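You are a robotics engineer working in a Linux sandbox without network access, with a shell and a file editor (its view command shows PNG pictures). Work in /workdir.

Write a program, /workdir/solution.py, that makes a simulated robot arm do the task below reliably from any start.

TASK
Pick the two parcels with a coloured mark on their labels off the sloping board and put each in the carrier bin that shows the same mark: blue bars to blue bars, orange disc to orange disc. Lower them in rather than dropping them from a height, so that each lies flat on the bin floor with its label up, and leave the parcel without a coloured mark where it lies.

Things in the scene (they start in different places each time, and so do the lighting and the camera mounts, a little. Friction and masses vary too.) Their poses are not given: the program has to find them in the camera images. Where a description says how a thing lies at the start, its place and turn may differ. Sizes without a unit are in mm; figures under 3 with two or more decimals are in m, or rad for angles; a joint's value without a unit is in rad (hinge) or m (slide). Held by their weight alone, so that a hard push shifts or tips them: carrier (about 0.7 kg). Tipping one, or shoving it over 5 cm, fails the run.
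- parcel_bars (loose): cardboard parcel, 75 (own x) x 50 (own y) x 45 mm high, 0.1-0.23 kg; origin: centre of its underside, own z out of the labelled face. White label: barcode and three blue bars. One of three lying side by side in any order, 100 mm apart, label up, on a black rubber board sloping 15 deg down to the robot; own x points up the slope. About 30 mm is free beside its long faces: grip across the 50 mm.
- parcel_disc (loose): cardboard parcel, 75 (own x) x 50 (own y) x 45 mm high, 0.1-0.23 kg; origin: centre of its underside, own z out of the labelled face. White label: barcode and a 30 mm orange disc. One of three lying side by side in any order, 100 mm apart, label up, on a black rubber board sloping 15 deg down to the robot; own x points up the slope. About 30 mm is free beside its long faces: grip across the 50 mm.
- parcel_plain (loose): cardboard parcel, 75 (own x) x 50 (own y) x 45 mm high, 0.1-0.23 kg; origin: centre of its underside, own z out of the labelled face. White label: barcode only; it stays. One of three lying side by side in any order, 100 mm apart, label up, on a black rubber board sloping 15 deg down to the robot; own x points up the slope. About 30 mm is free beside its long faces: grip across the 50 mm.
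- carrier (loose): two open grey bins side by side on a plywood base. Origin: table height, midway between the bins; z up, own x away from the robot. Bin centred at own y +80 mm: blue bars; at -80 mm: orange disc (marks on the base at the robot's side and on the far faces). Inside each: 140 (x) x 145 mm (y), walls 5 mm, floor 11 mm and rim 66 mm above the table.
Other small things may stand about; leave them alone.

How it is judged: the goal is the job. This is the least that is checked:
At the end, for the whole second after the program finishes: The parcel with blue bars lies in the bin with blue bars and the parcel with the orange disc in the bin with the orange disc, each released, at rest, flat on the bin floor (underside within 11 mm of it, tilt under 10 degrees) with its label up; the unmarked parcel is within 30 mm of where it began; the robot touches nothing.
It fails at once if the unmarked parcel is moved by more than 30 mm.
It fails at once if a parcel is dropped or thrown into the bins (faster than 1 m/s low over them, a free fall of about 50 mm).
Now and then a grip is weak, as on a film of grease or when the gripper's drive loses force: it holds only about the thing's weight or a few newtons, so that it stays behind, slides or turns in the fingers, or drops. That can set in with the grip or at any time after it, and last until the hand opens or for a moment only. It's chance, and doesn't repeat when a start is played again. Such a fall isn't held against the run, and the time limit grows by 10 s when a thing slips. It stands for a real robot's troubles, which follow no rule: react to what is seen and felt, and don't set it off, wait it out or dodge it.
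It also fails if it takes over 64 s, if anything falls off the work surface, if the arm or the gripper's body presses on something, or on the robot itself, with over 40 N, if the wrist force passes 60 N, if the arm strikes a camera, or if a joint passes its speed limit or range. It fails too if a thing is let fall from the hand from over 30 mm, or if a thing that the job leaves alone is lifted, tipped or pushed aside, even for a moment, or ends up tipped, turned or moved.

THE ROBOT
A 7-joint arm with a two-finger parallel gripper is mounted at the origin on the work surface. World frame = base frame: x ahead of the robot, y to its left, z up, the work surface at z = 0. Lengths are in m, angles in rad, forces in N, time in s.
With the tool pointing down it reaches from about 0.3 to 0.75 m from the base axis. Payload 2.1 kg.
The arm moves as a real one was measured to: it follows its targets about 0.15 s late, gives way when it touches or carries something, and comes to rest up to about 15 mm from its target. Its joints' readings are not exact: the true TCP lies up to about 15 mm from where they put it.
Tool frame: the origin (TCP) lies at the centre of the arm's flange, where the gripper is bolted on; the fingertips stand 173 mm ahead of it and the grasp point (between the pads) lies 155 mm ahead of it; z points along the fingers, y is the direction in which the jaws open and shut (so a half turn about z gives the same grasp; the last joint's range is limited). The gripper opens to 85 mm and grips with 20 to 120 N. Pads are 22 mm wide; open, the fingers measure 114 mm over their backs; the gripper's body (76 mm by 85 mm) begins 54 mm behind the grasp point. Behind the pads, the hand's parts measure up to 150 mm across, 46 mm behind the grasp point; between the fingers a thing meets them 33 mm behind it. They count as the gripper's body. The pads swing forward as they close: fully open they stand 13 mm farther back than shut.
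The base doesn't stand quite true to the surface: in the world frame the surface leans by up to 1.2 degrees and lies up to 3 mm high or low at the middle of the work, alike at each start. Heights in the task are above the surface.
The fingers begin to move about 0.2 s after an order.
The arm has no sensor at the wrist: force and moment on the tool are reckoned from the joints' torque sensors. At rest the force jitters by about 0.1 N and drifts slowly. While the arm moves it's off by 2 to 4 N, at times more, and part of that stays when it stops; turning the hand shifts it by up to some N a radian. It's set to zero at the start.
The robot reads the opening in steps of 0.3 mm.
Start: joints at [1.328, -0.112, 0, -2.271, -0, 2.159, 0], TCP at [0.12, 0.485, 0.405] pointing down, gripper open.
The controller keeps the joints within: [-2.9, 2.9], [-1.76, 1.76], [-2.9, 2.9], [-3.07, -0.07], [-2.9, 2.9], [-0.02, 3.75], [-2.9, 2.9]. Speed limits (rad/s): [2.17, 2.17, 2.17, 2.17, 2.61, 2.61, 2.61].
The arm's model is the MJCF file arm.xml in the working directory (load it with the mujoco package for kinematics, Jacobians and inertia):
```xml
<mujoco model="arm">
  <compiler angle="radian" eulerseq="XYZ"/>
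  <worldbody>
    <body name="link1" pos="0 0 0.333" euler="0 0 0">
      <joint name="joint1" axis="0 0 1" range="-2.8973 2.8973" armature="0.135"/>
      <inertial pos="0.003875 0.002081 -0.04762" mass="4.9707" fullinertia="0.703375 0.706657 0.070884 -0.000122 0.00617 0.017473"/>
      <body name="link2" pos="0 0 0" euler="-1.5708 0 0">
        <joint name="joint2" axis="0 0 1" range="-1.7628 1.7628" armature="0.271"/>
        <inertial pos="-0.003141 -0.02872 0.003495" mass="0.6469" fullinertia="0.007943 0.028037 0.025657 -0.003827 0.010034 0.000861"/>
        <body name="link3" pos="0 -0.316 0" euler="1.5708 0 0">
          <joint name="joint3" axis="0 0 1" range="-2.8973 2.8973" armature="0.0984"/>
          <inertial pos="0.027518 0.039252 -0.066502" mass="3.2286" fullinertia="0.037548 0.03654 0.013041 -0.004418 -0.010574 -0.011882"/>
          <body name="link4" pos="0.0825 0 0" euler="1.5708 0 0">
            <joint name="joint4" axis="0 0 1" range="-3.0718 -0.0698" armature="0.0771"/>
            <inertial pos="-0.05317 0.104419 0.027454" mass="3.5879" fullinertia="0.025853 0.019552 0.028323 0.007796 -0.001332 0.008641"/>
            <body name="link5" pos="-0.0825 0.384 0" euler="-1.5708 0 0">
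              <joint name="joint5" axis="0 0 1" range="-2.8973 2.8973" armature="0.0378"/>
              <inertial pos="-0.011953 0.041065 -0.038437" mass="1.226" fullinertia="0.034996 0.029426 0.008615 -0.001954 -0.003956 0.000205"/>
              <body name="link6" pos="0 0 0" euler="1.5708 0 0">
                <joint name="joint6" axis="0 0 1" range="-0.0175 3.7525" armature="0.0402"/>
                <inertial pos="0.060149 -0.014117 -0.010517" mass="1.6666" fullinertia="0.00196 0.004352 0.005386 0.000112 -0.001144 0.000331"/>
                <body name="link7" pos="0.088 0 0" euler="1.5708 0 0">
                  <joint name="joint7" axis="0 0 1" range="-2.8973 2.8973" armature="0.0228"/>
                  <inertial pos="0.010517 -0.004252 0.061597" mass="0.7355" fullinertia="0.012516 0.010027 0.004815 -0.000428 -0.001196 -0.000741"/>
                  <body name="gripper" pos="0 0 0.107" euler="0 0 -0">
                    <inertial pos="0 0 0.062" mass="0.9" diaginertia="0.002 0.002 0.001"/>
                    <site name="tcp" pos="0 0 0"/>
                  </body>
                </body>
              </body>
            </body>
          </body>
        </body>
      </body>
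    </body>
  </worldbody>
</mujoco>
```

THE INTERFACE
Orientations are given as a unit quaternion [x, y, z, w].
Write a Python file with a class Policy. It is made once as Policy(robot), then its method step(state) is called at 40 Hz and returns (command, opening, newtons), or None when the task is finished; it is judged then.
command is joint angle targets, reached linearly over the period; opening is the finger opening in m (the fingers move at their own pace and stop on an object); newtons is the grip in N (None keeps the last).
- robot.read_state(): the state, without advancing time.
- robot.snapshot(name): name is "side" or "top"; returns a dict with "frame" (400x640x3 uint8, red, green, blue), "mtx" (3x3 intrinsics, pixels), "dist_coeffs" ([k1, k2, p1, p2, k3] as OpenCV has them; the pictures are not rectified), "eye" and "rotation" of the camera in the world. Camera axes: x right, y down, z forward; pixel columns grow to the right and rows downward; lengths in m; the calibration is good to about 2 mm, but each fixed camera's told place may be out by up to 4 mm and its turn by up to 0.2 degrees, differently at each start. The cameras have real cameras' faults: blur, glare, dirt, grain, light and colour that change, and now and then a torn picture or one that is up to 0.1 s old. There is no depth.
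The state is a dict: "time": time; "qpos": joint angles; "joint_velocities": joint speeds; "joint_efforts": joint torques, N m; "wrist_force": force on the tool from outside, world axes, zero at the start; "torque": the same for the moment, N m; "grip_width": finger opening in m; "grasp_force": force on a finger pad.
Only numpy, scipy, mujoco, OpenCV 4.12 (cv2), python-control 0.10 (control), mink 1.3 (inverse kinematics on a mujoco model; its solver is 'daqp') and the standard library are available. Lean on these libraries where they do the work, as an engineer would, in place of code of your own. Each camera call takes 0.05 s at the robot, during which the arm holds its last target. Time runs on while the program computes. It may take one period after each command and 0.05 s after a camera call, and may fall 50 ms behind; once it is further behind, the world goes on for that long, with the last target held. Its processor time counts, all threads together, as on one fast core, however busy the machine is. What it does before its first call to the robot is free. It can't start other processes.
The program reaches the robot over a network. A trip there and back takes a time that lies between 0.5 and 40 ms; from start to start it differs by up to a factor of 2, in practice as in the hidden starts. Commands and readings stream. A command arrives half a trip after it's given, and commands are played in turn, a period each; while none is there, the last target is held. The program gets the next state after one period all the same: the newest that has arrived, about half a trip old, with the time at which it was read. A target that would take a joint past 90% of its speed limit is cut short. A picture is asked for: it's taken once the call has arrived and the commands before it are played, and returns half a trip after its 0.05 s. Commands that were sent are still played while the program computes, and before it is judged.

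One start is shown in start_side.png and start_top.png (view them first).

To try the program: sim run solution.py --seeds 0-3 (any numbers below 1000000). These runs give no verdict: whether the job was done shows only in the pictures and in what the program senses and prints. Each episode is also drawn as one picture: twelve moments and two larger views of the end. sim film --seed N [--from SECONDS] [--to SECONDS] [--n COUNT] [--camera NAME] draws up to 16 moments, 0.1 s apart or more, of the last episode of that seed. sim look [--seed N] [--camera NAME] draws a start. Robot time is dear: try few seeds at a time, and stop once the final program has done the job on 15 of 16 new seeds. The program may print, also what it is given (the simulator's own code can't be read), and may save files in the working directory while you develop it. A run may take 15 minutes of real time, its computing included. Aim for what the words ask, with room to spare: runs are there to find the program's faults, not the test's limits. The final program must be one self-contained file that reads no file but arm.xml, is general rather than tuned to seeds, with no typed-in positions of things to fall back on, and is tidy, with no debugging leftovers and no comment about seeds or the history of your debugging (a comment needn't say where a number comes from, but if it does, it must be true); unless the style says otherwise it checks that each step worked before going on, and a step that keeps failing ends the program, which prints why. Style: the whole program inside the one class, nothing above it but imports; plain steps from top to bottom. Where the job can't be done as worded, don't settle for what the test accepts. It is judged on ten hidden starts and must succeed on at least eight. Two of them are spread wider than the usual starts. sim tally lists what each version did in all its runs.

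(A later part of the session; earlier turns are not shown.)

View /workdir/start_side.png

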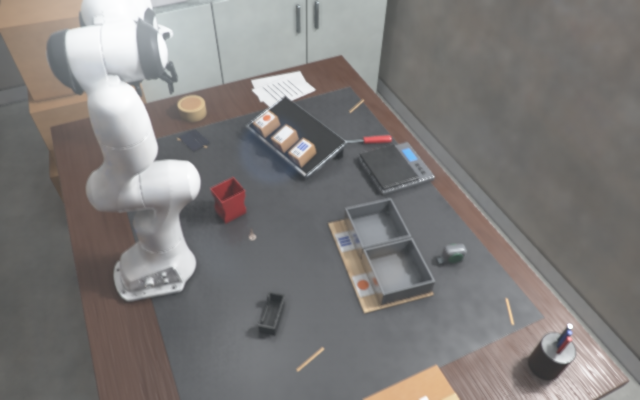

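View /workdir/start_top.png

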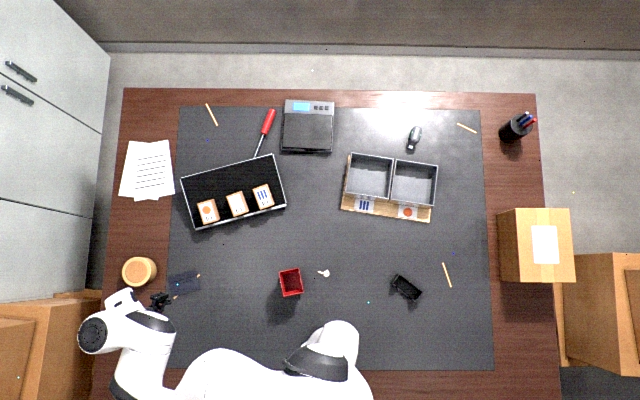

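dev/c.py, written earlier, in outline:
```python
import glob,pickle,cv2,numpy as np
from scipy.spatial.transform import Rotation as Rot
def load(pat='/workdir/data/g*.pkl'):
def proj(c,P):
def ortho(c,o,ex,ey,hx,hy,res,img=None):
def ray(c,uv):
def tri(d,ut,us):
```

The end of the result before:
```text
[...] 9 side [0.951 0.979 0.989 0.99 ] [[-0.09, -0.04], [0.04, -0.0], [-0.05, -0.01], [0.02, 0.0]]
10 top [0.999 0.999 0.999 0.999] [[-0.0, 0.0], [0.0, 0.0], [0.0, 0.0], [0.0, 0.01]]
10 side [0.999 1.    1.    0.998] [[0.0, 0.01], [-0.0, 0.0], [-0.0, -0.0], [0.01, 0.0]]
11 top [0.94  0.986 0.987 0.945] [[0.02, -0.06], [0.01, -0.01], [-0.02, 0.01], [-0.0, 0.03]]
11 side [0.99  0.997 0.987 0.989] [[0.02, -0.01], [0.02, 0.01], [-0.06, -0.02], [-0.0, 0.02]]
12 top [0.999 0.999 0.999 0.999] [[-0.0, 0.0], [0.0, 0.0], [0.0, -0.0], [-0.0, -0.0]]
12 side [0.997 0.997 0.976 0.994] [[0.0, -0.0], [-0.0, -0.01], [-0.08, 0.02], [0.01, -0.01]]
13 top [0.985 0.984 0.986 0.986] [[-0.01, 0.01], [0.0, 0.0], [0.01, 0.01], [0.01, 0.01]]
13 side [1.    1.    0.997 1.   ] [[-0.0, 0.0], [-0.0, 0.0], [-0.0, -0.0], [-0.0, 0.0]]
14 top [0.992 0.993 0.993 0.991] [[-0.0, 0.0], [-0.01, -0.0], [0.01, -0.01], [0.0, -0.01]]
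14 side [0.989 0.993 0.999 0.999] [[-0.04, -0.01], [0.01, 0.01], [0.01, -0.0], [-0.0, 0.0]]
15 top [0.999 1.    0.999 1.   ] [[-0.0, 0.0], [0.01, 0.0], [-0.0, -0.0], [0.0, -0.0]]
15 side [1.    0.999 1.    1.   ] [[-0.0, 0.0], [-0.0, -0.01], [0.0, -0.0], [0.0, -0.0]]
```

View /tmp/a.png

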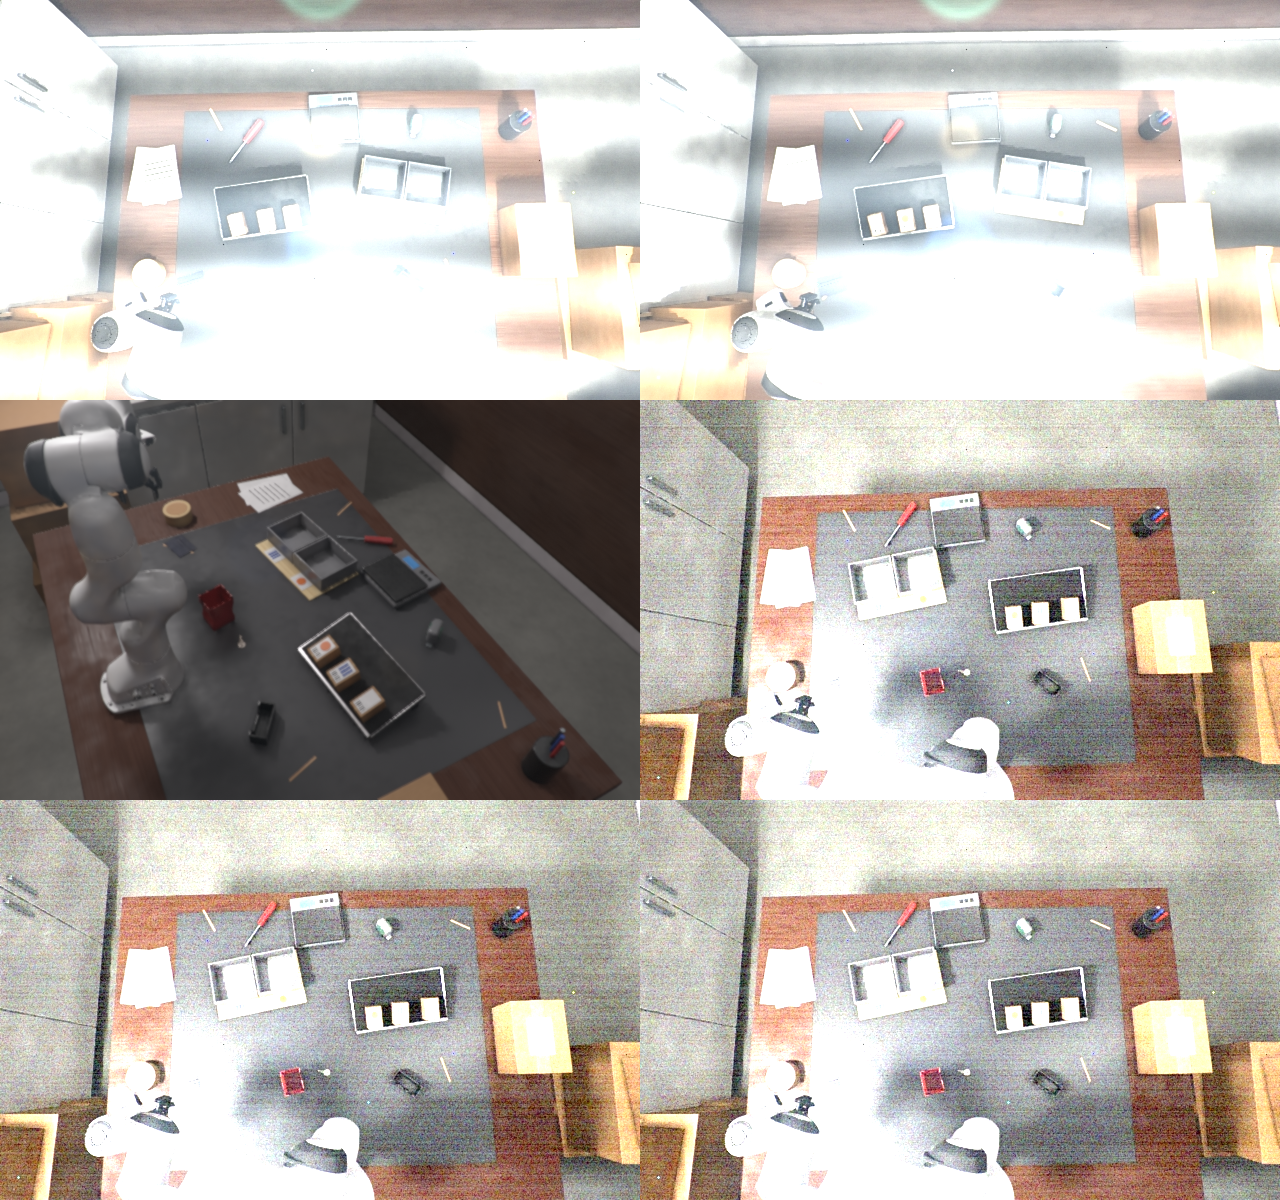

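```bash
cd /workdir/dev; cat > vis.py <<'E'
import itertools
import cv2
import numpy as np
from scipy.optimize import least_squares
from scipy.spatial.transform import Rotation


class Vision:
    PARCEL = np.array([0.075, 0.050, 0.045])
    SLOPE = np.radians(15)
    LABEL_HEIGHT = 0.085
    FLOOR, RIM, APRON = 0.011, 0.066, 0.008
    BIN_Y = {"bars": 0.080, "disc": -0.080}

    @staticmethod
    def turn(yaw, slope=0.0):
        return Rotation.from_euler("ZY", [yaw, -slope]).as_matrix()

    @staticmethod
    def project(view, points):
        p = (points - view["eye"]) @ view["axes"]
        x, y = p[..., 0] / p[..., 2], p[..., 1] / p[..., 2]
        k1, k2, p1, p2, k3 = view["dist_coeffs"]
        r = x * x + y * y
        f = 1 + r * (k1 + r * (k2 + r * k3))
        u = x * f + 2 * p1 * x * y + p2 * (r + 2 * x * x)
        v = y * f + 2 * p2 * x * y + p1 * (r + 2 * y * y)
        k = view["mtx"]
        return np.stack([k[0, 0] * u + k[0, 2], k[1, 1] * v + k[1, 2]], -1)

    def sample(self, view, points):
        uv = self.project(view, points).astype(np.float32)
        return cv2.remap(view["image"], uv, None, cv2.INTER_LINEAR, borderMode=cv2.BORDER_REPLICATE)

    @staticmethod
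    def rectangle(x, y, z, dx, dy):
        return np.array([[x + a * dx / 2, y + b * dy / 2, z] for a, b in ((-1, -1), (1, -1), (1, 1), (-1, 1))])

    def mark(self, kind, x, y, z, size):
        if kind == "bars":
            return [self.rectangle(x, y + k * 0.38 * size, z, size, 0.24 * size) for k in (-1, 0, 1)]
        if kind == "disc":
            a = np.linspace(0, 2 * np.pi, 16, endpoint=False)
            return [np.c_[x + size / 2 * np.cos(a), y + size / 2 * np.sin(a), np.full(16, z)]]
        return []

    @staticmethod
    def walls(name, top, depth, inward=False):
        faces = []
        for i in range(4):
            a, b = top[i], top[(i + 1) % 4]
            face = np.array([a, a - [0, 0, depth], b - [0, 0, depth], b])
            faces.append((f"{name}{i}", face[::-1] if inward else face))
        return faces

    def parcel_faces(self, kind):
        top = self.rectangle(0, 0, 0, *self.PARCEL[:2])
        faces = self.walls("side", top, self.PARCEL[2])
        faces += [("top", top), ("label", self.rectangle(0, 0, 0, 0.064, 0.042)),
                  ("barcode", self.rectangle(-0.021, 0, 0, 0.014, 0.028))]
        return faces + [("mark", face) for face in self.mark(kind, 0.009, 0, 0, 0.030)]

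    def carrier_faces(self):
        faces = [("plywood", self.rectangle(-0.021, 0, self.APRON, 0.208, 0.324))]
        for kind, y in self.BIN_Y.items():
            faces.append(("label", self.rectangle(-0.098, y, self.APRON, 0.046, 0.068)))
            faces += [(kind, face) for face in self.mark(kind, -0.098, y, self.APRON, 0.034)]
        for y in self.BIN_Y.values():
            faces.append(("floor", self.rectangle(0, y, self.FLOOR, 0.140, 0.145)))
            faces += self.walls("inside", self.rectangle(0, y, self.RIM, 0.140, 0.145), self.RIM - self.FLOOR, True)
            faces += self.walls("outside", self.rectangle(0, y, self.RIM, 0.150, 0.155), self.RIM - self.APRON)
        for y in self.BIN_Y.values():
            for s in (-1, 1):
                faces.append(("rim", self.rectangle(s * 0.0725, y, self.RIM, 0.005, 0.155)))
                faces.append(("rim", self.rectangle(0, y + s * 0.075, self.RIM, 0.150, 0.005)))
        return faces

    def search(self, views, layers, centre, reach, yaws, cell=0.004):
        """layers: (height, colour weights, ridge?, outline, [(value, polygon)])"""
        n = int(reach / cell)
        steps = np.arange(-n, n + 1) * cell
        gx, gy = np.meshgrid(steps, steps)
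        pairs = []
        for height, weights, sharpen, patches in layers:
            corners = np.vstack([p for _, p in patches])[:, :2]
            low, high = np.floor(corners.min(0) / cell).astype(int), np.ceil(corners.max(0) / cell).astype(int)
            fine = np.zeros(((high - low + 1) * 4)[::-1], np.float32)
            for value, polygon in patches:
                cv2.fillConvexPoly(fine, np.round((polygon[:, :2] / cell - low) * 4 + 1.5).astype(np.int32), value)
            template = cv2.GaussianBlur(cv2.resize(fine, None, fx=0.25, fy=0.25, interpolation=cv2.INTER_AREA), (0, 0), 1.0)
            if sharpen:
                template -= cv2.GaussianBlur(template, (0, 0), 3)
            points = np.dstack([gx + centre[0], gy + centre[1], np.full_like(gx, height)])
            for view in views:
                plane = cv2.GaussianBlur(self.sample(view, points) @ np.float32(weights), (0, 0), 1.0)
                if sharpen:
                    plane -= cv2.GaussianBlur(plane, (0, 0), 3)
                    plane /= np.sqrt(cv2.GaussianBlur(plane ** 2, (0, 0), 4) + 4)
                pairs.append((plane, template, low))
        found = []
        for yaw in yaws:
            spin = cv2.getRotationMatrix2D((n, n), np.degrees(yaw), 1)
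            total = np.zeros_like(gx, np.float32)
            for plane, template, low in pairs:
                turned = cv2.warpAffine(plane, spin, gx.shape, borderMode=cv2.BORDER_REFLECT)
                match = cv2.matchTemplate(turned, template, cv2.TM_CCOEFF_NORMED)
                total += cv2.warpAffine(match, np.float32([[1, 0, -low[0]], [0, 1, -low[1]]]), gx.shape)
            _, score, _, (i, j) = cv2.minMaxLoc(total)
            xy = centre[:2] + self.turn(yaw)[:2, :2] @ [steps[i], steps[j]]
            found.append((score / len(pairs), xy, yaw))
        return sorted(found, key=lambda f: -f[0])

    def search_row(self, views):
        patches = [(0.0, self.rectangle(0.02, 0, 0, 0.125, 0.310))]
        patches += [(1.0, self.rectangle(0, y, 0, 0.068, 0.048)) for y in (-0.1, 0, 0.1)]
        return self.search(views, [(self.LABEL_HEIGHT, (1, 1, 1), False, patches)], np.array([0.5, 0]), 0.64, np.radians(np.arange(-60, 61, 4)),0.005)

    def search_carrier(self, views):
        faces = self.carrier_faces()
        rim = [(0.0, self.rectangle(0, 0, 0, 0.170, 0.335))] + [(1.0, f) for n, f in faces if n == "rim"]
        warmth = {"label": 0.0, "bars": -1.0, "disc": 1.5}
        apron = [(0.0, self.rectangle(-0.110, 0, 0, 0.060, 0.350)), (1.0, self.rectangle(-0.102, 0, 0, 0.046, 0.324))]
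        apron += [(warmth[n], f) for n, f in faces if n in warmth]
        layers = [(self.RIM, (1, 1, 1), True, rim), (self.APRON, (1, 0, -1), False, apron)]
        return self.search(views, layers, np.array([0.5, 0]), 0.64, np.radians(np.arange(-60, 61, 4)),0.005)

    def fit(self, view, faces, origin, axes, debug=None):
        """Slide and turn"""
        names = sorted({name for name, _ in faces})
        corners = np.vstack([face for _, face in faces])
        cuts = np.cumsum([len(face) for _, face in faces])[:-1]
        uv = self.project(view, origin + corners @ axes.T)
        low = np.maximum(uv.min(0).astype(int) - 5, 0)
        high = np.minimum(uv.max(0).astype(int) + 7, view["image"].shape[1::-1])
        width, height = high - low
        near = np.zeros((height, width), np.uint8)
        cv2.fillConvexPoly(near, cv2.convexHull(np.round(uv - low).astype(np.int32)), 1)
        near = cv2.dilate(near, np.ones((7, 7))) > 0
        def detail(image):
            return (image - cv2.GaussianBlur(image, (0, 0), 4))[near]
        seen = detail(cv2.GaussianBlur(view["image"][low[1]:high[1], low[0]:high[0]], (0, 0), 0.6))
        seen = seen / (np.linalg.norm(seen) + 1e-6)
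        def pose(p):
            return origin + axes @ [p[0], p[1], 0] * 0.001, axes @ self.turn(np.radians(p[2]))
        def residual(p):
            o, r = pose(p)
            uv = (self.project(view, o + corners @ r.T) - low) * 4 + 1.5
            paint = np.zeros((height * 4, width * 4), np.uint8)
            for (name, _), polygon in zip(faces, np.split(uv, cuts)):
                if cv2.contourArea(polygon.astype(np.float32), True) < 0:
                    cv2.fillConvexPoly(paint, np.round(polygon * 16).astype(np.int32), names.index(name) + 1, shift=4)
            shares = np.dstack([cv2.resize(cv2.compare(paint, i + 1, cv2.CMP_EQ), (width, height), interpolation=cv2.INTER_AREA) for i in range(len(names))])
            shares = detail(cv2.GaussianBlur(shares.astype(np.float32) / 255, (0, 0), 1.0))
            colours = np.linalg.solve(shares.T @ shares + 0.01 * np.eye(len(names)), shares.T @ seen)
            if debug is not None:
                a=np.zeros((height,width*2,3));a[:,:width][near]=seen;a[:,width:][near]=shares@colours;debug[:]=[a/seen.std()*50+128]
            return (seen - shares @ colours).ravel()
        def jacobian(p):
            return np.stack([(residual(p + d) - residual(p - d)) / 2 for d in np.eye(3)], 1)
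        best = least_squares(residual, np.zeros(3), jacobian, method="lm", x_scale=1.0, max_nfev=10, ftol=2e-3)
        residual(best.x)
        return (*pose(best.x), 1 - 2 * best.cost)

    def locate(self, views, faces, origin, axes, debug=None):
        fits=[]
        for view in views:
            d=[]
            fits.append(self.fit(view, faces, origin, axes, d))
            if debug is not None: debug+=d
        lhs, rhs = np.diag([0, 0, 0.15]), np.array([0, 0, 0.15 * origin[2]])
        for view, (o, _, _) in zip(views, fits):
            ray = (o - view["eye"]) / np.linalg.norm(o - view["eye"])
            across = np.eye(3) - np.outer(ray, ray)
            lhs, rhs = lhs + across, rhs + across @ o
        return np.linalg.solve(lhs, rhs), Rotation.from_matrix([f[1] for f in fits]).mean().as_matrix(), fits

    def tint(self, views, origin, axes):
        g = np.linspace(-0.009, 0.009, 5)
        spot = np.array([[[0.009 + a, b, 0] for a in g for b in g]])
        out=[]
        for view in views:
            r, _, b = self.sample(view, origin + spot @ axes.T)[0].mean(0)
            out.append((r - b) / (r + b + 1))
        return out
E
cat > tv.py <<'E'
from c import *
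from vis import *
import time
cv2.setNumThreads(1)
np.set_printoptions(precision=3,suppress=True,linewidth=200)
V=Vision();rows=[]
for i,d in enumerate(load()):
    views=[dict(c,image=c['img'],axes=c['R']) for c in d.values()]
    t=time.process_time()
    r=V.search_row(views);c=V.search_carrier(views);t1=time.process_time()
    sec=lambda f:max([s for s,xy,_ in f if np.linalg.norm(xy-f[0][1])>.05]+[0])
    print(i,'row %.2f/%.2f'%(r[0][0],sec(r)),r[0][1],round(np.degrees(r[0][2])),'car %.2f/%.2f'%(c[0][0],sec(c)),c[0][1],round(np.degrees(c[0][2])),'t %.2f'%(t1-t))
    A=V.turn(r[0][2],V.SLOPE);os=[np.r_[r[0][1],.085]+A[:,1]*y for y in(.1,0,-.1)]
    T=np.array([V.tint(views,o,A) for o in os]);order=np.argsort(T.sum(1));dbg=[]
    for k,j in zip(('bars','plain','disc'),order):
        o,R,f=V.locate(views,V.parcel_faces(k),os[j],A,dbg)
        print('   ',k,T[j],o,(o-os[j])*1000,(f[0][0]-f[1][0])*1000,[(round(np.degrees(np.arctan2((A.T@x[1])[1,0],(A.T@x[1])[0,0])),1).item(),round(float(x[2]),2)) for x in f])
    t2=time.process_time();A=V.turn(c[0][2])
    o,R,f=V.locate(views,V.carrier_faces(),np.r_[c[0][1],0],A,dbg)
    print('    car',o,(o-np.r_[c[0][1],0])*1000,(f[0][0]-f[1][0])*1000,[(round(np.degrees(np.arctan2((A.T@x[1])[1,0],(A.T@x[1])[0,0])),1).item(),round(float(x[2]),2)) for x in f],'t %.2f %.2f'%(t2-t1,time.process_time()-t2))
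    rows.append(np.hstack([cv2.resize(a,(200 if k<6 else 300,100)) for k,a in enumerate(dbg)]))
save('/tmp/a.png',np.vstack(rows))
E
OMP_NUM_THREADS=1 python tv.py
```

View /tmp/a.png

```text
0 row 0.79/0.48 [0.468 0.269] -16 car 0.68/0.31 [ 0.597 -0.259] 8 t 0.28
    bars [-0.012 -0.071] [0.47  0.275 0.078] [ 2.029  5.894 -7.042] [5.73  8.474 0.85 ] [(2.3, 0.66), (3.1, 0.59)]
    plain [0.    0.002] [0.501 0.372 0.079] [ 5.447  6.776 -6.314] [3.436 9.365 0.193] [(-5.7, 0.68), (-1.1, 0.63)]
    disc [0.073 0.174] [0.437 0.175 0.079] [-2.938  1.947 -6.036] [4.771 6.193 0.771] [(2.0, 0.69), (2.4, 0.54)]
    car [ 0.598 -0.262 -0.002] [ 1.105 -2.954 -1.916] [6.534 0.853 0.   ] [(-2.2, 0.8), (-1.9, 0.85)] t 0.17 0.53
1 row 0.83/0.52 [ 0.488 -0.201] 20 car 0.60/0.28 [0.585 0.295] 0 t 0.28
    bars [-0.098 -0.149] [ 0.455 -0.104  0.077] [ 0.72   2.808 -8.155] [-6.252 12.144 -0.461] [(-2.9, 0.72), (-2.3, 0.63)]
    plain [0. 0.] [ 0.526 -0.299  0.077] [ 3.762 -3.721 -8.303] [-1.297 10.719  0.656] [(1.1, 0.71), (1.8, 0.82)]
    disc [0.291 0.202] [ 0.491 -0.203  0.077] [ 3.125 -2.223 -8.151] [-3.19  11.153  0.219] [(-5.0, 0.71), (-4.9, 0.76)]
    car [ 0.593  0.3   -0.011] [  7.717   5.444 -11.228] [-1.173 16.034  0.   ] [(-2.0, 0.79), (-2.0, 0.78)] t 0.21 0.45
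2 row 0.85/0.51 [0.467 0.328] 4 car 0.70/0.30 [ 0.645 -0.23 ] -12 t 0.27
    bars [-0.121 -0.084] [0.464 0.33  0.084] [-2.849  1.127 -1.456] [2.627 0.387 0.709] [(-0.6, 0.73), (-0.4, 0.66)]
    plain [0.    0.002] [0.471 0.23  0.085] [-2.564  1.335  0.165] [ 3.921 -2.163  1.008] [(-1.3, 0.78), (-0.9, 0.77)]
    disc [0.28  0.156] [0.457 0.43  0.082] [-2.713  2.06  -3.088] [3.624 2.318 1.012] [(6.3, 0.78), (1.6, 0.6)]
    car [ 0.641 -0.233  0.005] [-4.653 -3.121  5.047] [ 0.347 -6.519  0.   ] [(0.9, 0.84), (1.2, 0.81)] t 0.15 0.35
3 row 0.87/0.53 [ 0.511 -0.185] 8 car 0.61/0.30 [0.581 0.322] -8 t 0.27
    bars [-0.124 -0.03 ] [ 0.494 -0.088  0.083] [-2.845 -1.732 -2.339] [0.947 1.954 0.324] [(-1.1, 0.79), (-0.4, 0.72)]
    plain [0.    0.079] [ 0.507 -0.182  0.084] [-3.722  2.872 -1.014] [ 3.317 -0.615  0.857] [(-6.6, 0.84), (-5.4, 0.85)]
    disc [0.344 0.325] [ 0.519 -0.282  0.086] [-6.021  1.887  0.886] [ 1.014 -2.64   0.171] [(-2.9, 0.87), (-2.5, 0.87)]
    car [ 0.58   0.323 -0.005] [-0.715  0.905 -4.887] [2.345 6.565 0.   ] [(-0.6, 0.44), (-0.3, 0.43)] t 0.19 0.33
4 row 0.85/0.61 [0.46  0.287] 8 car 0.49/0.31 [ 0.478 -0.265] -8 t 0.30
    bars [-0.075  0.009] [0.459 0.294 0.082] [-1.1    6.881 -2.72 ] [5.827 1.621 1.607] [(0.1, 0.61), (0.2, 0.75)]
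    plain [0.    0.111] [0.444 0.392 0.081] [-1.734  5.398 -3.746] [6.539 2.556 1.831] [(4.0, 0.62), (3.2, 0.74)]
    disc [0.384 0.431] [0.474 0.186 0.083] [ 0.272 -1.671 -1.647] [3.796 0.93  1.042] [(6.5, 0.64), (6.7, 0.88)]
    car [ 0.479 -0.267  0.001] [ 0.737 -2.213  1.37 ] [-1.349 -1.418  0.   ] [(-0.5, 0.71), (0.1, 0.85)] t 0.17 0.46
5 row 0.85/0.52 [ 0.508 -0.272] 8 car 0.49/0.34 [0.503 0.229] -12 t 0.30
    bars [-0.064 -0.034] [ 0.522 -0.372  0.087] [-0.134 -1.058  2.221] [ 0.173 -2.821 -0.059] [(-0.8, 0.61), (0.8, 0.66)]
    plain [0. 0.] [ 0.506 -0.27   0.087] [-2.263  1.178  1.647] [ 1.035 -2.783  0.171] [(1.6, 0.65), (2.4, 0.7)]
    disc [0.058 0.068] [ 0.487 -0.176  0.087] [-6.546 -3.579  1.869] [-3.685 -2.553 -1.073] [(-0.3, 0.75), (1.6, 0.61)]
    car [0.508 0.226 0.   ] [ 5.184 -3.557  0.277] [-0.284 -0.327  0.   ] [(0.3, 0.54), (0.5, 0.64)] t 0.18 0.41
6 row 0.85/0.58 [0.385 0.157] -28 car 0.66/0.28 [ 0.577 -0.261] -4 t 0.29
    bars [-0.047 -0.097] [0.387 0.161 0.085] [ 1.183  4.279 -0.168] [-5.381  2.451 -1.581] [(-5.5, 0.76), (-3.9, 0.66)]
    plain [0.    0.048] [0.339 0.074 0.085] [0.143 5.39  0.402] [-6.038  1.409 -1.606] [(0.8, 0.78), (1.5, 0.9)]
    disc [0.166 0.32 ] [0.43  0.24  0.085] [-2.305 -5.132  0.271] [-5.247  2.103 -1.506] [(-5.1, 0.75), (-4.6, 0.71)]
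    car [ 0.576 -0.263  0.005] [-1.212 -2.046  4.903] [-3.353 -5.401  0.   ] [(-0.1, 0.76), (-0.1, 0.79)] t 0.17 0.41
7 row 0.91/0.52 [ 0.425 -0.135] 0 car 0.71/0.25 [0.639 0.307] 8 t 0.30
    bars [-0.101 -0.073] [ 0.418 -0.039  0.085] [-6.664 -3.805 -0.438] [ 1.305 -1.32   0.35 ] [(-2.2, 0.81), (-1.7, 0.68)]
    plain [0. 0.] [ 0.42  -0.136  0.086] [-5.455 -0.756  1.26 ] [ 0.994 -3.097  0.266] [(-2.6, 0.78), (-1.6, 0.81)]
    disc [0.407 0.163] [ 0.421 -0.234  0.087] [-4.099  0.829  2.185] [ 1.068 -3.947  0.286] [(6.7, 0.73), (6.7, 0.79)]
    car [0.639 0.306 0.001] [ 0.362 -1.541  1.136] [ 3.316 -2.12   0.   ] [(0.6, 0.56), (0.8, 0.71)] t 0.18 0.30
8 row 0.86/0.54 [0.45  0.253] 20 car 0.69/0.29 [ 0.531 -0.273] -4 t 0.28
    bars [-0.085 -0.14 ] [0.448 0.258 0.08 ] [-2.763  5.08  -4.674] [-2.525  6.687 -0.023] [(-1.9, 0.56), (-2.8, 0.62)]
    plain [ 0.    -0.001] [0.483 0.162 0.082] [-1.848  2.75  -2.856] [-2.262  4.162 -0.188] [(4.5, 0.57), (4.7, 0.76)]
    disc [0.349 0.213] [0.421 0.352 0.074] [  4.682   4.443 -10.52 ] [ 5.772 12.586  2.607] [(-2.6, 0.72), (-3.2, 0.59)]
    car [ 0.533 -0.272 -0.003] [ 2.134  0.847 -3.345] [2.343 3.647 0.   ] [(0.7, 0.72), (1.0, 0.83)] t 0.18 0.44
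9 row 0.84/0.52 [ 0.445 -0.255] 8 car 0.51/0.29 [0.598 0.261] 12 t 0.29
    bars [-0.003 -0.051] [ 0.442 -0.253  0.087] [-2.798  2.237  1.953] [ 4.625 -4.239  1.069] [(-6.1, 0.67), (-5.0, 0.77)]
    plain [0.    0.003] [ 0.456 -0.36   0.088] [-2.991 -5.462  2.749] [ 3.637 -5.145  0.773] [(-2.8, 0.64), (-2.3, 0.87)]
    disc [0.045 0.123] [ 0.43  -0.16   0.085] [-0.76  -4.095  0.414] [ 4.619 -2.169  1.145] [(-2.5, 0.71), (-1.0, 0.54)]
    car [ 0.599  0.263 -0.   ] [ 1.518  1.579 -0.079] [12.58  -1.766  0.   ] [(-1.1, 0.52), (-0.6, 0.73)] t 0.19 0.52
10 row 0.86/0.58 [0.613 0.313] -12 car 0.68/0.29 [ 0.463 -0.278] 8 t 0.28
    bars [-0.104 -0.098] [0.612 0.314 0.088] [-0.56   0.409  2.7  ] [ 5.769 -6.204  1.858] [(-0.4, 0.59), (1.4, 0.65)]
    plain [0.    0.041] [0.631 0.411 0.089] [-2.274 -0.73   3.95 ] [-0.88  -6.106  0.109] [(-3.4, 0.56), (0.6, 0.76)]
    disc [0.123 0.267] [0.586 0.209 0.09 ] [-5.579 -6.744  4.635] [ 4.552 -9.083  1.699] [(-6.0, 0.62), (-4.7, 0.9)]
    car [ 0.464 -0.279  0.004] [ 0.52  -1.436  3.948] [ 2.142 -5.554  0.   ] [(0.5, 0.83), (0.9, 0.83)] t 0.17 0.51
11 row 0.76/0.43 [0.427 0.232] 8 car 0.54/0.34 [ 0.564 -0.261] -8 t 0.27
    bars [ 0.    -0.055] [0.44  0.142 0.084] [-0.835  8.759 -0.992] [0.763 1.1   0.243] [(2.7, 0.59), (2.3, 0.73)]
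    plain [0.    0.039] [0.411 0.332 0.085] [-1.781  1.123 -0.229] [-0.051 -0.01  -0.014] [(7.2, 0.61), (2.5, 0.49)]
    disc [0.013 0.268] [0.423 0.231 0.085] [-4.168 -1.209 -0.361] [-7.128  2.25  -1.807] [(2.1, 0.66), (2.3, 0.67)]
    car [ 0.566 -0.261  0.002] [1.882 0.397 1.684] [-4.82  -0.961  0.   ] [(-1.2, 0.52), (-1.0, 0.84)] t 0.16 0.43
12 row 0.86/0.55 [ 0.436 -0.341] -4 car 0.61/0.33 [0.626 0.326] -12 t 0.28
    bars [-0.058 -0.139] [ 0.436 -0.338  0.086] [0.133 3.819 0.854] [ 1.323 -1.541  0.382] [(-5.3, 0.67), (-3.4, 0.81)]
    plain [ 0.   -0.01] [ 0.429 -0.439  0.086] [-0.189  2.151  1.179] [-0.414 -1.386 -0.085] [(0.8, 0.63), (2.7, 0.84)]
    disc [0.198 0.311] [ 0.442 -0.243  0.085] [-0.887 -1.302  0.42 ] [ 1.254 -1.129  0.356] [(-0.6, 0.7), (0.7, 0.8)]
    car [ 0.626  0.333 -0.003] [ 0.006  7.072 -3.292] [10.375  2.786  0.   ] [(2.1, 0.66), (2.6, 0.61)] t 0.14 0.41
13 row 0.86/0.56 [ 0.497 -0.233] 8 car 0.59/0.29 [0.575 0.183] -12 t 0.29
    bars [-0.095 -0.115] [ 0.485 -0.138  0.083] [ 1.634 -4.883 -1.877] [0.525 2.35  0.227] [(-5.8, 0.57), (-4.5, 0.32)]
    plain [ 0.    -0.007] [ 0.509 -0.331  0.084] [-2.542  0.219 -0.736] [ 9.265 -2.791  2.354] [(-6.4, 0.54), (-4.9, 0.9)]
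    disc [0.333 0.245] [ 0.496 -0.232  0.084] [-1.191  0.817 -0.715] [ 3.946 -0.721  1.02 ] [(-2.5, 0.6), (-1.5, 0.71)]
    car [ 0.573  0.184 -0.004] [-1.614  0.504 -3.608] [8.71  3.033 0.   ] [(-0.4, 0.69), (-0.3, 0.69)] t 0.20 0.35
14 row 0.92/0.53 [ 0.563 -0.307] -8 car 0.66/0.29 [0.493 0.31 ] 4 t 0.27
    bars [-0.106 -0.148] [ 0.547 -0.404  0.084] [-1.744  1.527 -1.257] [0.489 0.98  0.093] [(0.5, 0.72), (1.1, 0.91)]
    plain [ 0.    -0.003] [ 0.579 -0.209  0.081] [ 1.831 -0.887 -4.09 ] [1.736 5.    0.274] [(-2.1, 0.74), (-0.8, 0.77)]
    disc [0.201 0.242] [ 0.562 -0.312  0.083] [-0.905 -4.988 -2.077] [1.256 2.121 0.254] [(-5.2, 0.68), (-3.5, 0.86)]
    car [ 0.495  0.32  -0.008] [ 2.154  9.32  -8.365] [ 2.034 11.617  0.   ] [(1.6, 0.55), (1.9, 0.52)] t 0.15 0.43
15 row 0.88/0.54 [0.471 0.272] -12 car 0.66/0.29 [ 0.518 -0.382] -4 t 0.28
    bars [-0.147 -0.092] [0.47  0.272 0.078] [-1.369  0.078 -7.441] [3.608 9.135 0.437] [(-1.4, 0.82), (-1.8, 0.72)]
    plain [0.    0.026] [0.446 0.181 0.079] [-3.764  6.849 -6.179] [2.574 6.617 0.306] [(-4.7, 0.82), (-3.1, 0.91)]
    disc [0.291 0.317] [0.496 0.378 0.078] [ 4.779  7.83  -7.17 ] [ 3.194 10.273  0.265] [(-3.0, 0.81), (-2.2, 0.75)]
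    car [ 0.518 -0.383 -0.002] [-0.03  -0.413 -1.603] [1.665 1.552 0.   ] [(0.3, 0.45), (0.3, 0.61)] t 0.16 0.56
```

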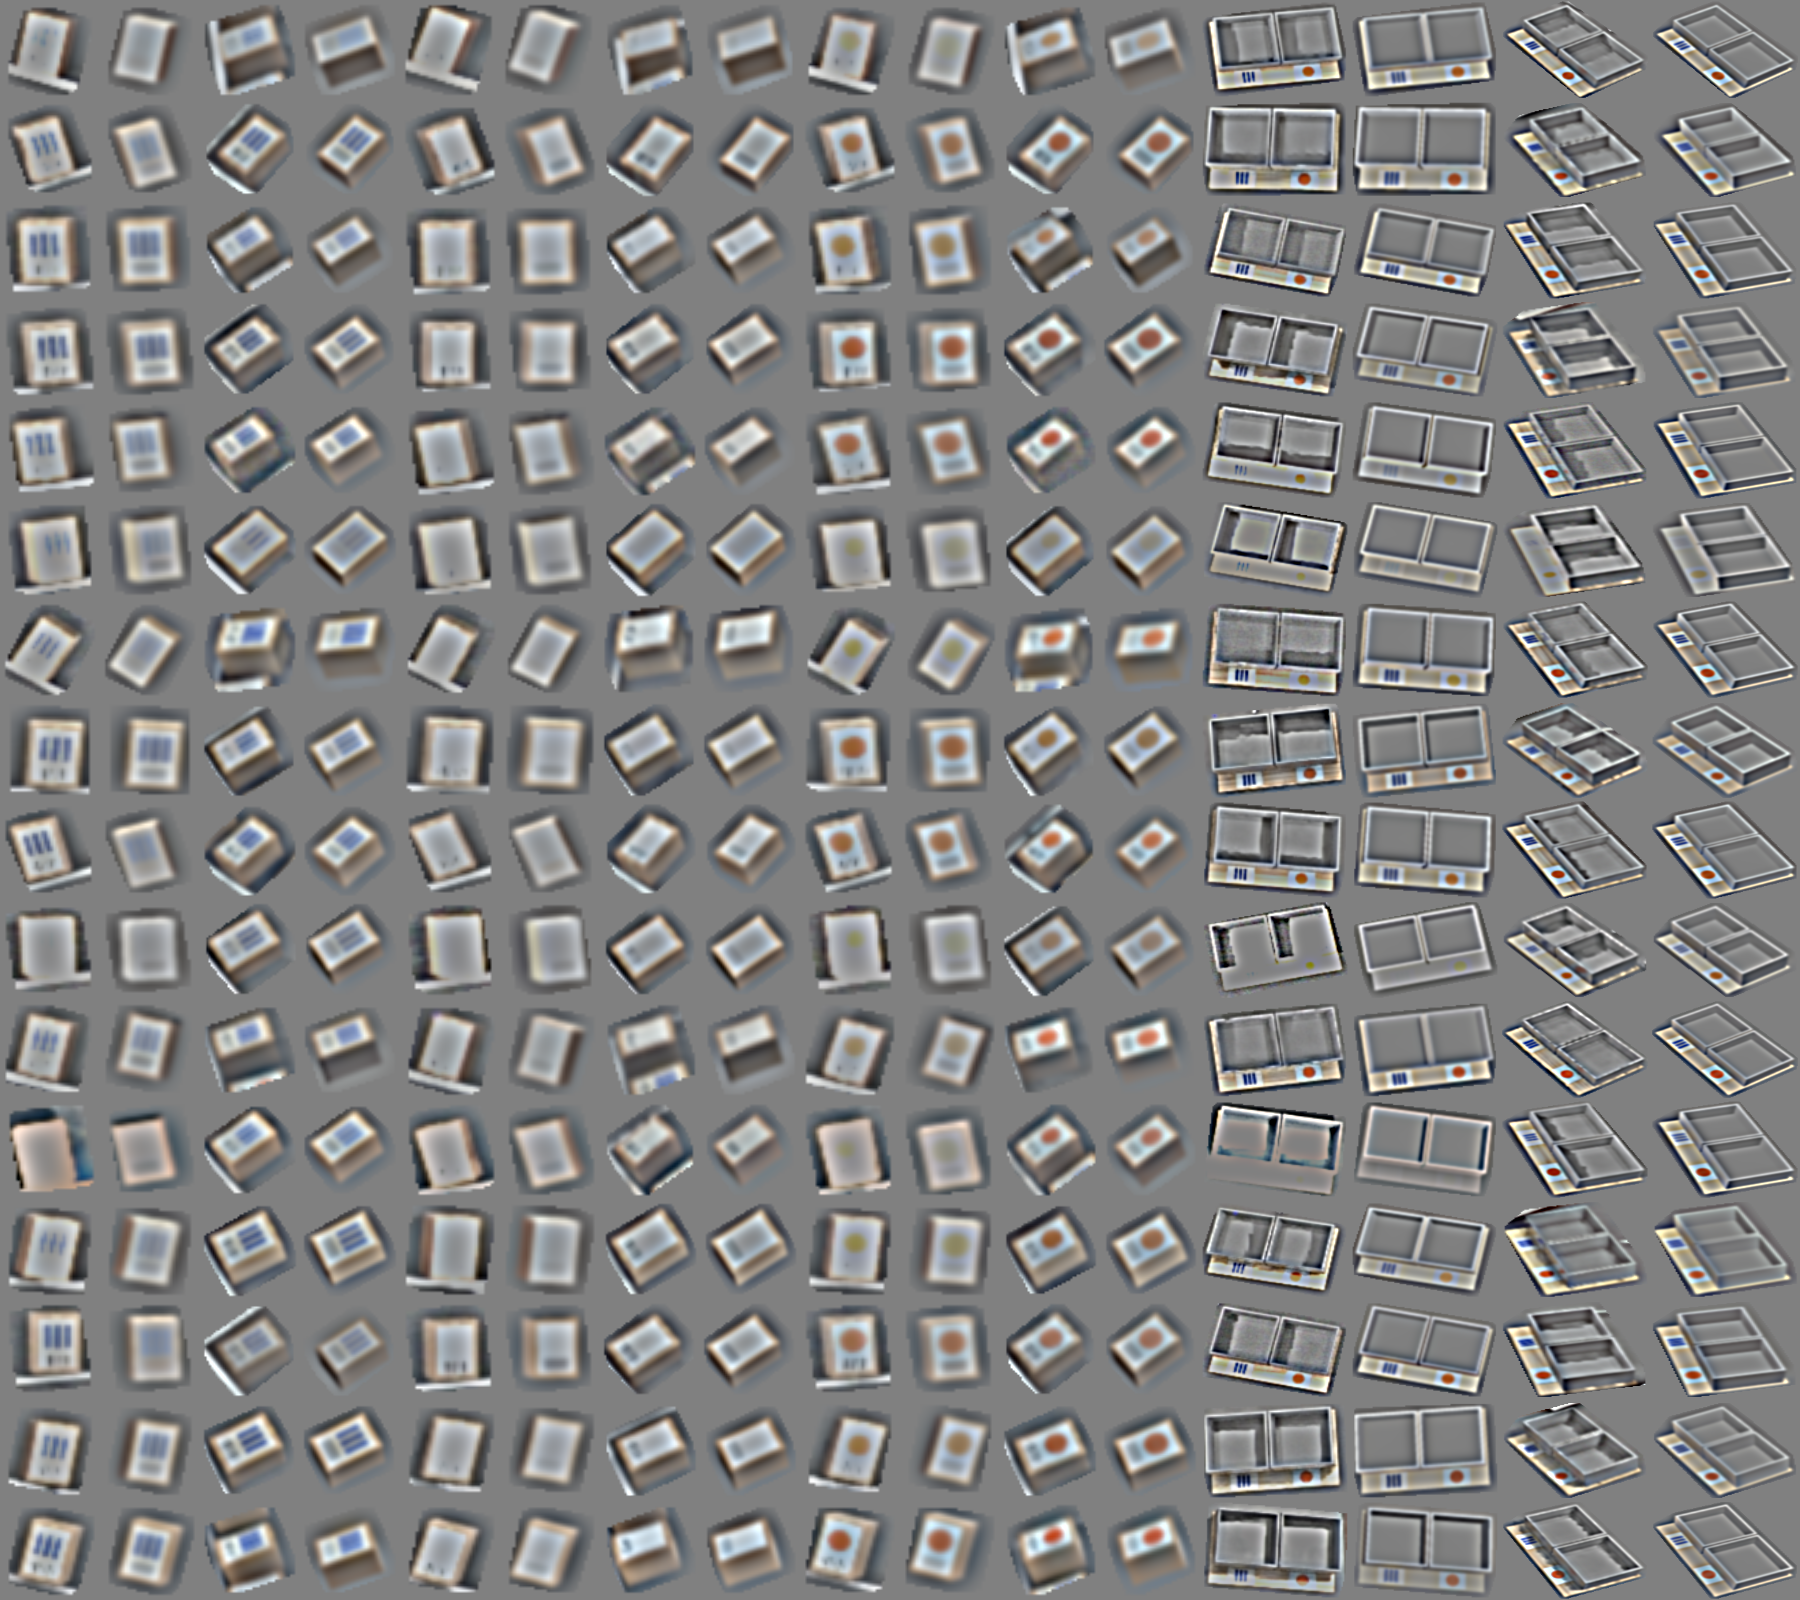

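```bash
cd /workdir; cat > dev/mot1.py <<'E'

import mujoco, pickle, time
class Policy(Vision):
    DT=0.025
    def __init__(self, robot):
        self.robot=robot
        self.model=mujoco.MjModel.from_xml_path('arm.xml'); self.data=mujoco.MjData(self.model)
        self.script=self.job(); self.log=[]; self.pics=[]; self.tag=''
    def step(self,state):
        self.state=state
        try: next(self.script)
        except StopIteration:
            pickle.dump((self.log,self.pics,self.info),open('/workdir/data/m%d.pkl'%time.time_ns(),'wb')); return None
        self.log.append(dict(state,q=self.q.copy(),bias=self.bias.copy(),tag=self.tag,want=self.fk(self.q)[0],pos=self.fk(state['qpos'])[0]))
        return self.q+self.bias,self.opening,self.newtons
    def fk(self,q):
        self.data.qpos[:]=q; mujoco.mj_kinematics(self.model,self.data); mujoco.mj_comPos(self.model,self.data)
        R=self.data.site_xmat[0].reshape(3,3).copy()
        return self.data.site_xpos[0]+R[:,2]*.155,R
    def ik(self,p,R,q):
        J=np.zeros((6,7))
        for _ in range(3):
            p0,R0=self.fk(q); mujoco.mj_jac(self.model,self.data,J[:3],J[3:],p0,self.model.site_bodyid[0])
            e=np.r_[p-p0,Rotation.from_matrix(R@R0.T).as_rotvec()]
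            Ji=J.T@np.linalg.inv(J@J.T+1e-5*np.eye(6)); n=np.zeros(7); n[2]=-.05*q[2]
            q=q+Ji@e+n-Ji@J@n
        return q
    def move(self,p,R,T):
        p0,R0=self.fk(self.q); w=Rotation.from_matrix(R@R0.T).as_rotvec()
        for t in np.linspace(0,1,int(T/self.DT)+1)[1:]:
            s=t**3*(10-15*t+6*t*t); self.q=self.ik(p0+s*(p-p0),Rotation.from_rotvec(s*w).as_matrix()@R0,self.q); yield
    def wait(self,T,k=0):
        for _ in range(int(T/self.DT)):
            self.bias+=k*(self.q-self.state['qpos']); yield
    def look(self,n=3):
        fr={k:[] for k in('top','side')}
        for _ in range(n):
            for k in fr: fr[k].append(self.robot.snapshot(k))
        v=[dict(L[0],image=np.mean([x['frame'] for x in L],0).astype(np.float32),axes=Rotation.from_quat(L[0]['rotation']).as_matrix()) for L in fr.values()]
        self.pics.append((self.tag,v,self.robot.read_state(),self.fk(self.robot.read_state()['qpos'])))
        return v
    def touch(self,R,dist,lim):
        p,_=self.fk(self.q); f0=self.state['wrist_force'].copy()
        for s in np.arange(0,dist,.02*self.DT):
            self.q=self.ik(p+R[:,2]*s,R,self.q); yield
            if -(self.state['wrist_force']-f0)@R[:,2]>lim: break
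    def job(self):
        self.q=self.state['qpos'].copy(); self.bias=np.zeros(7); self.opening=.085; self.newtons=60
        v=self.look(4)
        r=self.search_row(v)[0]; c=self.search_carrier(v)[0]
        A=self.turn(r[2],self.SLOPE); os=[np.r_[r[1],.085]+A[:,1]*y for y in(.1,0,-.1)]
        order=np.argsort([sum(self.tint(v,o,A)) for o in os])
        o,P,f=self.locate(v,self.parcel_faces('bars'),os[order[0]],A)
        co,C,_=self.locate(v,self.carrier_faces(),np.r_[c[1],0],self.turn(c[2]))
        self.info=dict(o=o,P=P,f=f,co=co,C=C)
        F=np.diag([1,-1,-1.]); R=P@F; n=P[:,2]
        self.tag='go'; yield from self.move(o+n*.1,R,2.5)
        self.tag='down'; yield from self.move(o+n*.05,R,.7)
        self.tag='rest'; yield from self.wait(.7)
        self.tag='servo'; yield from self.wait(1,.08)
        self.tag='open'; self.look()
        self.opening=0; yield from self.wait(1.2)
        self.tag='shut'; self.look()
        self.tag='touch'; yield from self.touch(R,.06,7)
        self.tag='touched'; yield from self.wait(.3); self.look()
        self.tag='up'; yield from self.move(o+n*.05,R,.6)
        self.opening=.085; yield from self.wait(1)
        self.tag='in'; yield from self.touch(R,.065,10)
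        self.tag='in_rest';yield from self.wait(.4); self.look()
        self.tag='close';self.opening=0; yield from self.wait(1.2)
        self.tag='lift'; yield from self.move(o+n*.07,R,1)
        self.tag='lifted';yield from self.wait(.5); self.look()
        b=co+C@[0,.08,.011+.03]; R=C@F
        self.tag='carry'; yield from self.move(b+[0,0,.1],R,2.5)
        self.tag='over';yield from self.wait(.4);yield from self.wait(.6,.08); self.look()
        self.tag='lower'; yield from self.move(b+[0,0,.03],R,.8)
        self.tag='set'; yield from self.touch(R,.06,7)
        self.tag='setrest'; yield from self.wait(.3); self.look()
        self.tag='release';self.opening=.066; yield from self.wait(.7)
        self.tag='out'; yield from self.move(b+[0,0,.12],R,1)
        self.look()
E
cat dev/vis.py dev/mot1.py > exp.py; time sim run exp.py --seeds 0-2
```

```text
seed 0: stopped at 27.73 s: the program stopped with an error, or used up its computing time (27.73 s, 0.95 s of it while the program computed)
  peaks (forces smoothed over 0.04 s; joint_speed as a share of its limit): {'wrist_N': 10.76, 'joint_speed': 0.53}
  printed:
    Traceback (most recent call last):
      File "/workdir/exp.py", line 195, in step
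        try: next(self.script)
             ~~~~^^^^^^^^^^^^^
    StopIteration
    
    During handling of the above exception, another exception occurred:
    
    Traceback (most recent call last):
      File "/workdir/exp.py", line 197, in step
        pickle.dump((self.log,self.pics,self.info),open('/workdir/data/m%d.pkl'%time.time_ns(),'wb')); return None
        ~~~~~~~~~~~^^^^^^^^^^^^^^^^^^^^^^^^^^^^^^^^^^^^^^^^^^^^^^^^^^^^^^^^^^^^^^^^^^^^^^^^^^^^^^^^^^
    OSError: [Errno 27] File too large
seed 1: stopped at 27.92 s: the program stopped with an error, or used up its computing time (27.92 s, 0.86 s of it while the program computed)
  peaks (forces smoothed over 0.04 s; joint_speed as a share of its limit): {'wrist_N': 17.06, 'joint_speed': 0.63}
  printed:
    Traceback (most recent call last):
      File "/workdir/exp.py", line 195, in step
        try: next(self.script)
             ~~~~^^^^^^^^^^^^^
    StopIteration
    
    During handling of the above exception, another exception occurred:
    
    Traceback (most recent call last):
      File "/workdir/exp.py", line 197, in step
        pickle.dump((self.log,self.pics,self.info),open('/workdir/data/m%d.pkl'%time.time_ns(),'wb')); return None
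        ~~~~~~~~~~~^^^^^^^^^^^^^^^^^^^^^^^^^^^^^^^^^^^^^^^^^^^^^^^^^^^^^^^^^^^^^^^^^^^^^^^^^^^^^^^^^^
    OSError: [Errno 27] File too large
seed 2: stopped at 28.44 s: the program stopped with an error, or used up its computing time (28.44 s, 0.74 s of it while the program computed)
  peaks (forces smoothed over 0.04 s; joint_speed as a share of its limit): {'wrist_N': 11.74, 'joint_speed': 0.34}
  printed:
    Traceback (most recent call last):
      File "/workdir/exp.py", line 195, in step
        try: next(self.script)
             ~~~~^^^^^^^^^^^^^
    StopIteration
    
    During handling of the above exception, another exception occurred:
    
    Traceback (most recent call last):
      File "/workdir/exp.py", line 197, in step
        pickle.dump((self.log,self.pics,self.info),open('/workdir/data/m%d.pkl'%time.time_ns(),'wb')); return None
        ~~~~~~~~~~~^^^^^^^^^^^^^^^^^^^^^^^^^^^^^^^^^^^^^^^^^^^^^^^^^^^^^^^^^^^^^^^^^^^^^^^^^^^^^^^^^^
    OSError: [Errno 27] File too large
seed 0 drawn, picture: /workdir/pics/film_19_0.png
seed 1 drawn, picture: /workdir/pics/film_19_1.png
seed 2 drawn, picture: /workdir/pics/film_19_2.png
3 run

real	0m28.169s
user	0m0.019s
sys	0m0.005s
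```

View /workdir/pics/film_19_0.png

```bash
cd /workdir; ls -la data/m*; cat > /tmp/p.py <<'E'
import pickle,glob,io
class U(pickle._Unpickler): pass
for f in sorted(glob.glob('/workdir/data/m*')):
    u=U(open(f,'rb'))
    try:u.load()
    except Exception as e:
        log=u.memo[0]; 
        views=[v for v in u.memo.values() if isinstance(v,tuple) and len(v)==4 and isinstance(v[0],str)]
        print(type(log),len(log),[v[0] for v in views])
        pickle.dump((log,views,None),open(f.replace('/m1','/r1'),'wb'))
E
python /tmp/p.py
```

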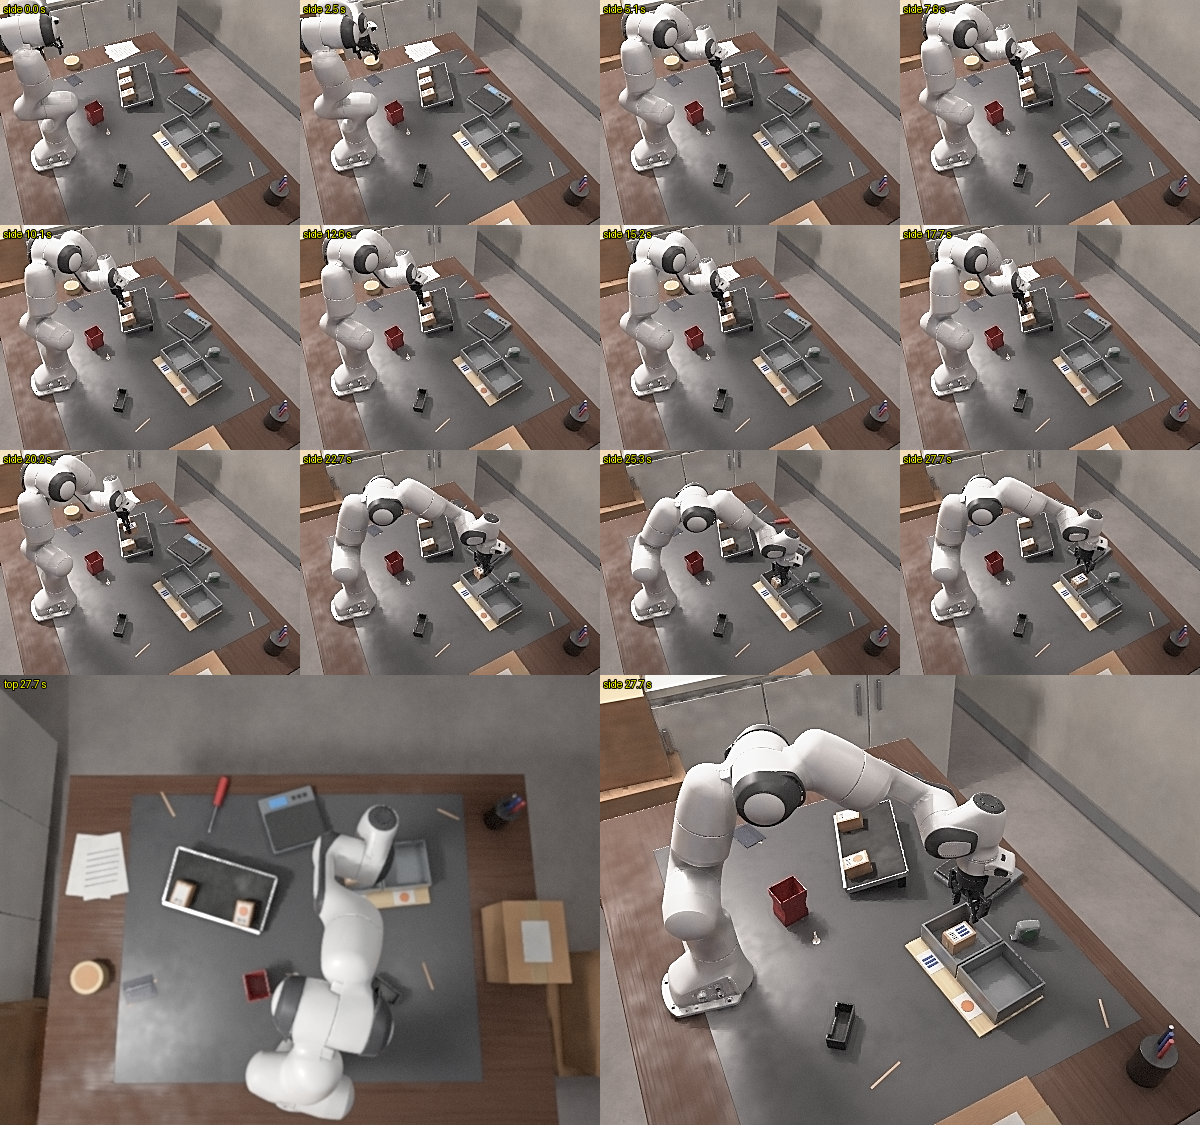

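```text
-rw-r--r-- 1 agent agent 67108864 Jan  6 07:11 data/m1799219492743471801.pkl
-rw-r--r-- 1 agent agent 67108864 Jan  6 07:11 data/m1799219492786547268.pkl
-rw-r--r-- 1 agent agent 67108864 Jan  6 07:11 data/m1799219493303068097.pkl
<class 'list'> 953 ['', 'open', 'shut', 'touched', 'in_rest', 'lifted', 'over', 'setrest']
<class 'list'> 927 ['', 'open', 'shut', 'touched', 'in_rest', 'lifted', 'over', 'setrest']
<class 'list'> 932 ['', 'open', 'shut', 'touched', 'in_rest', 'lifted', 'over', 'setrest']
```

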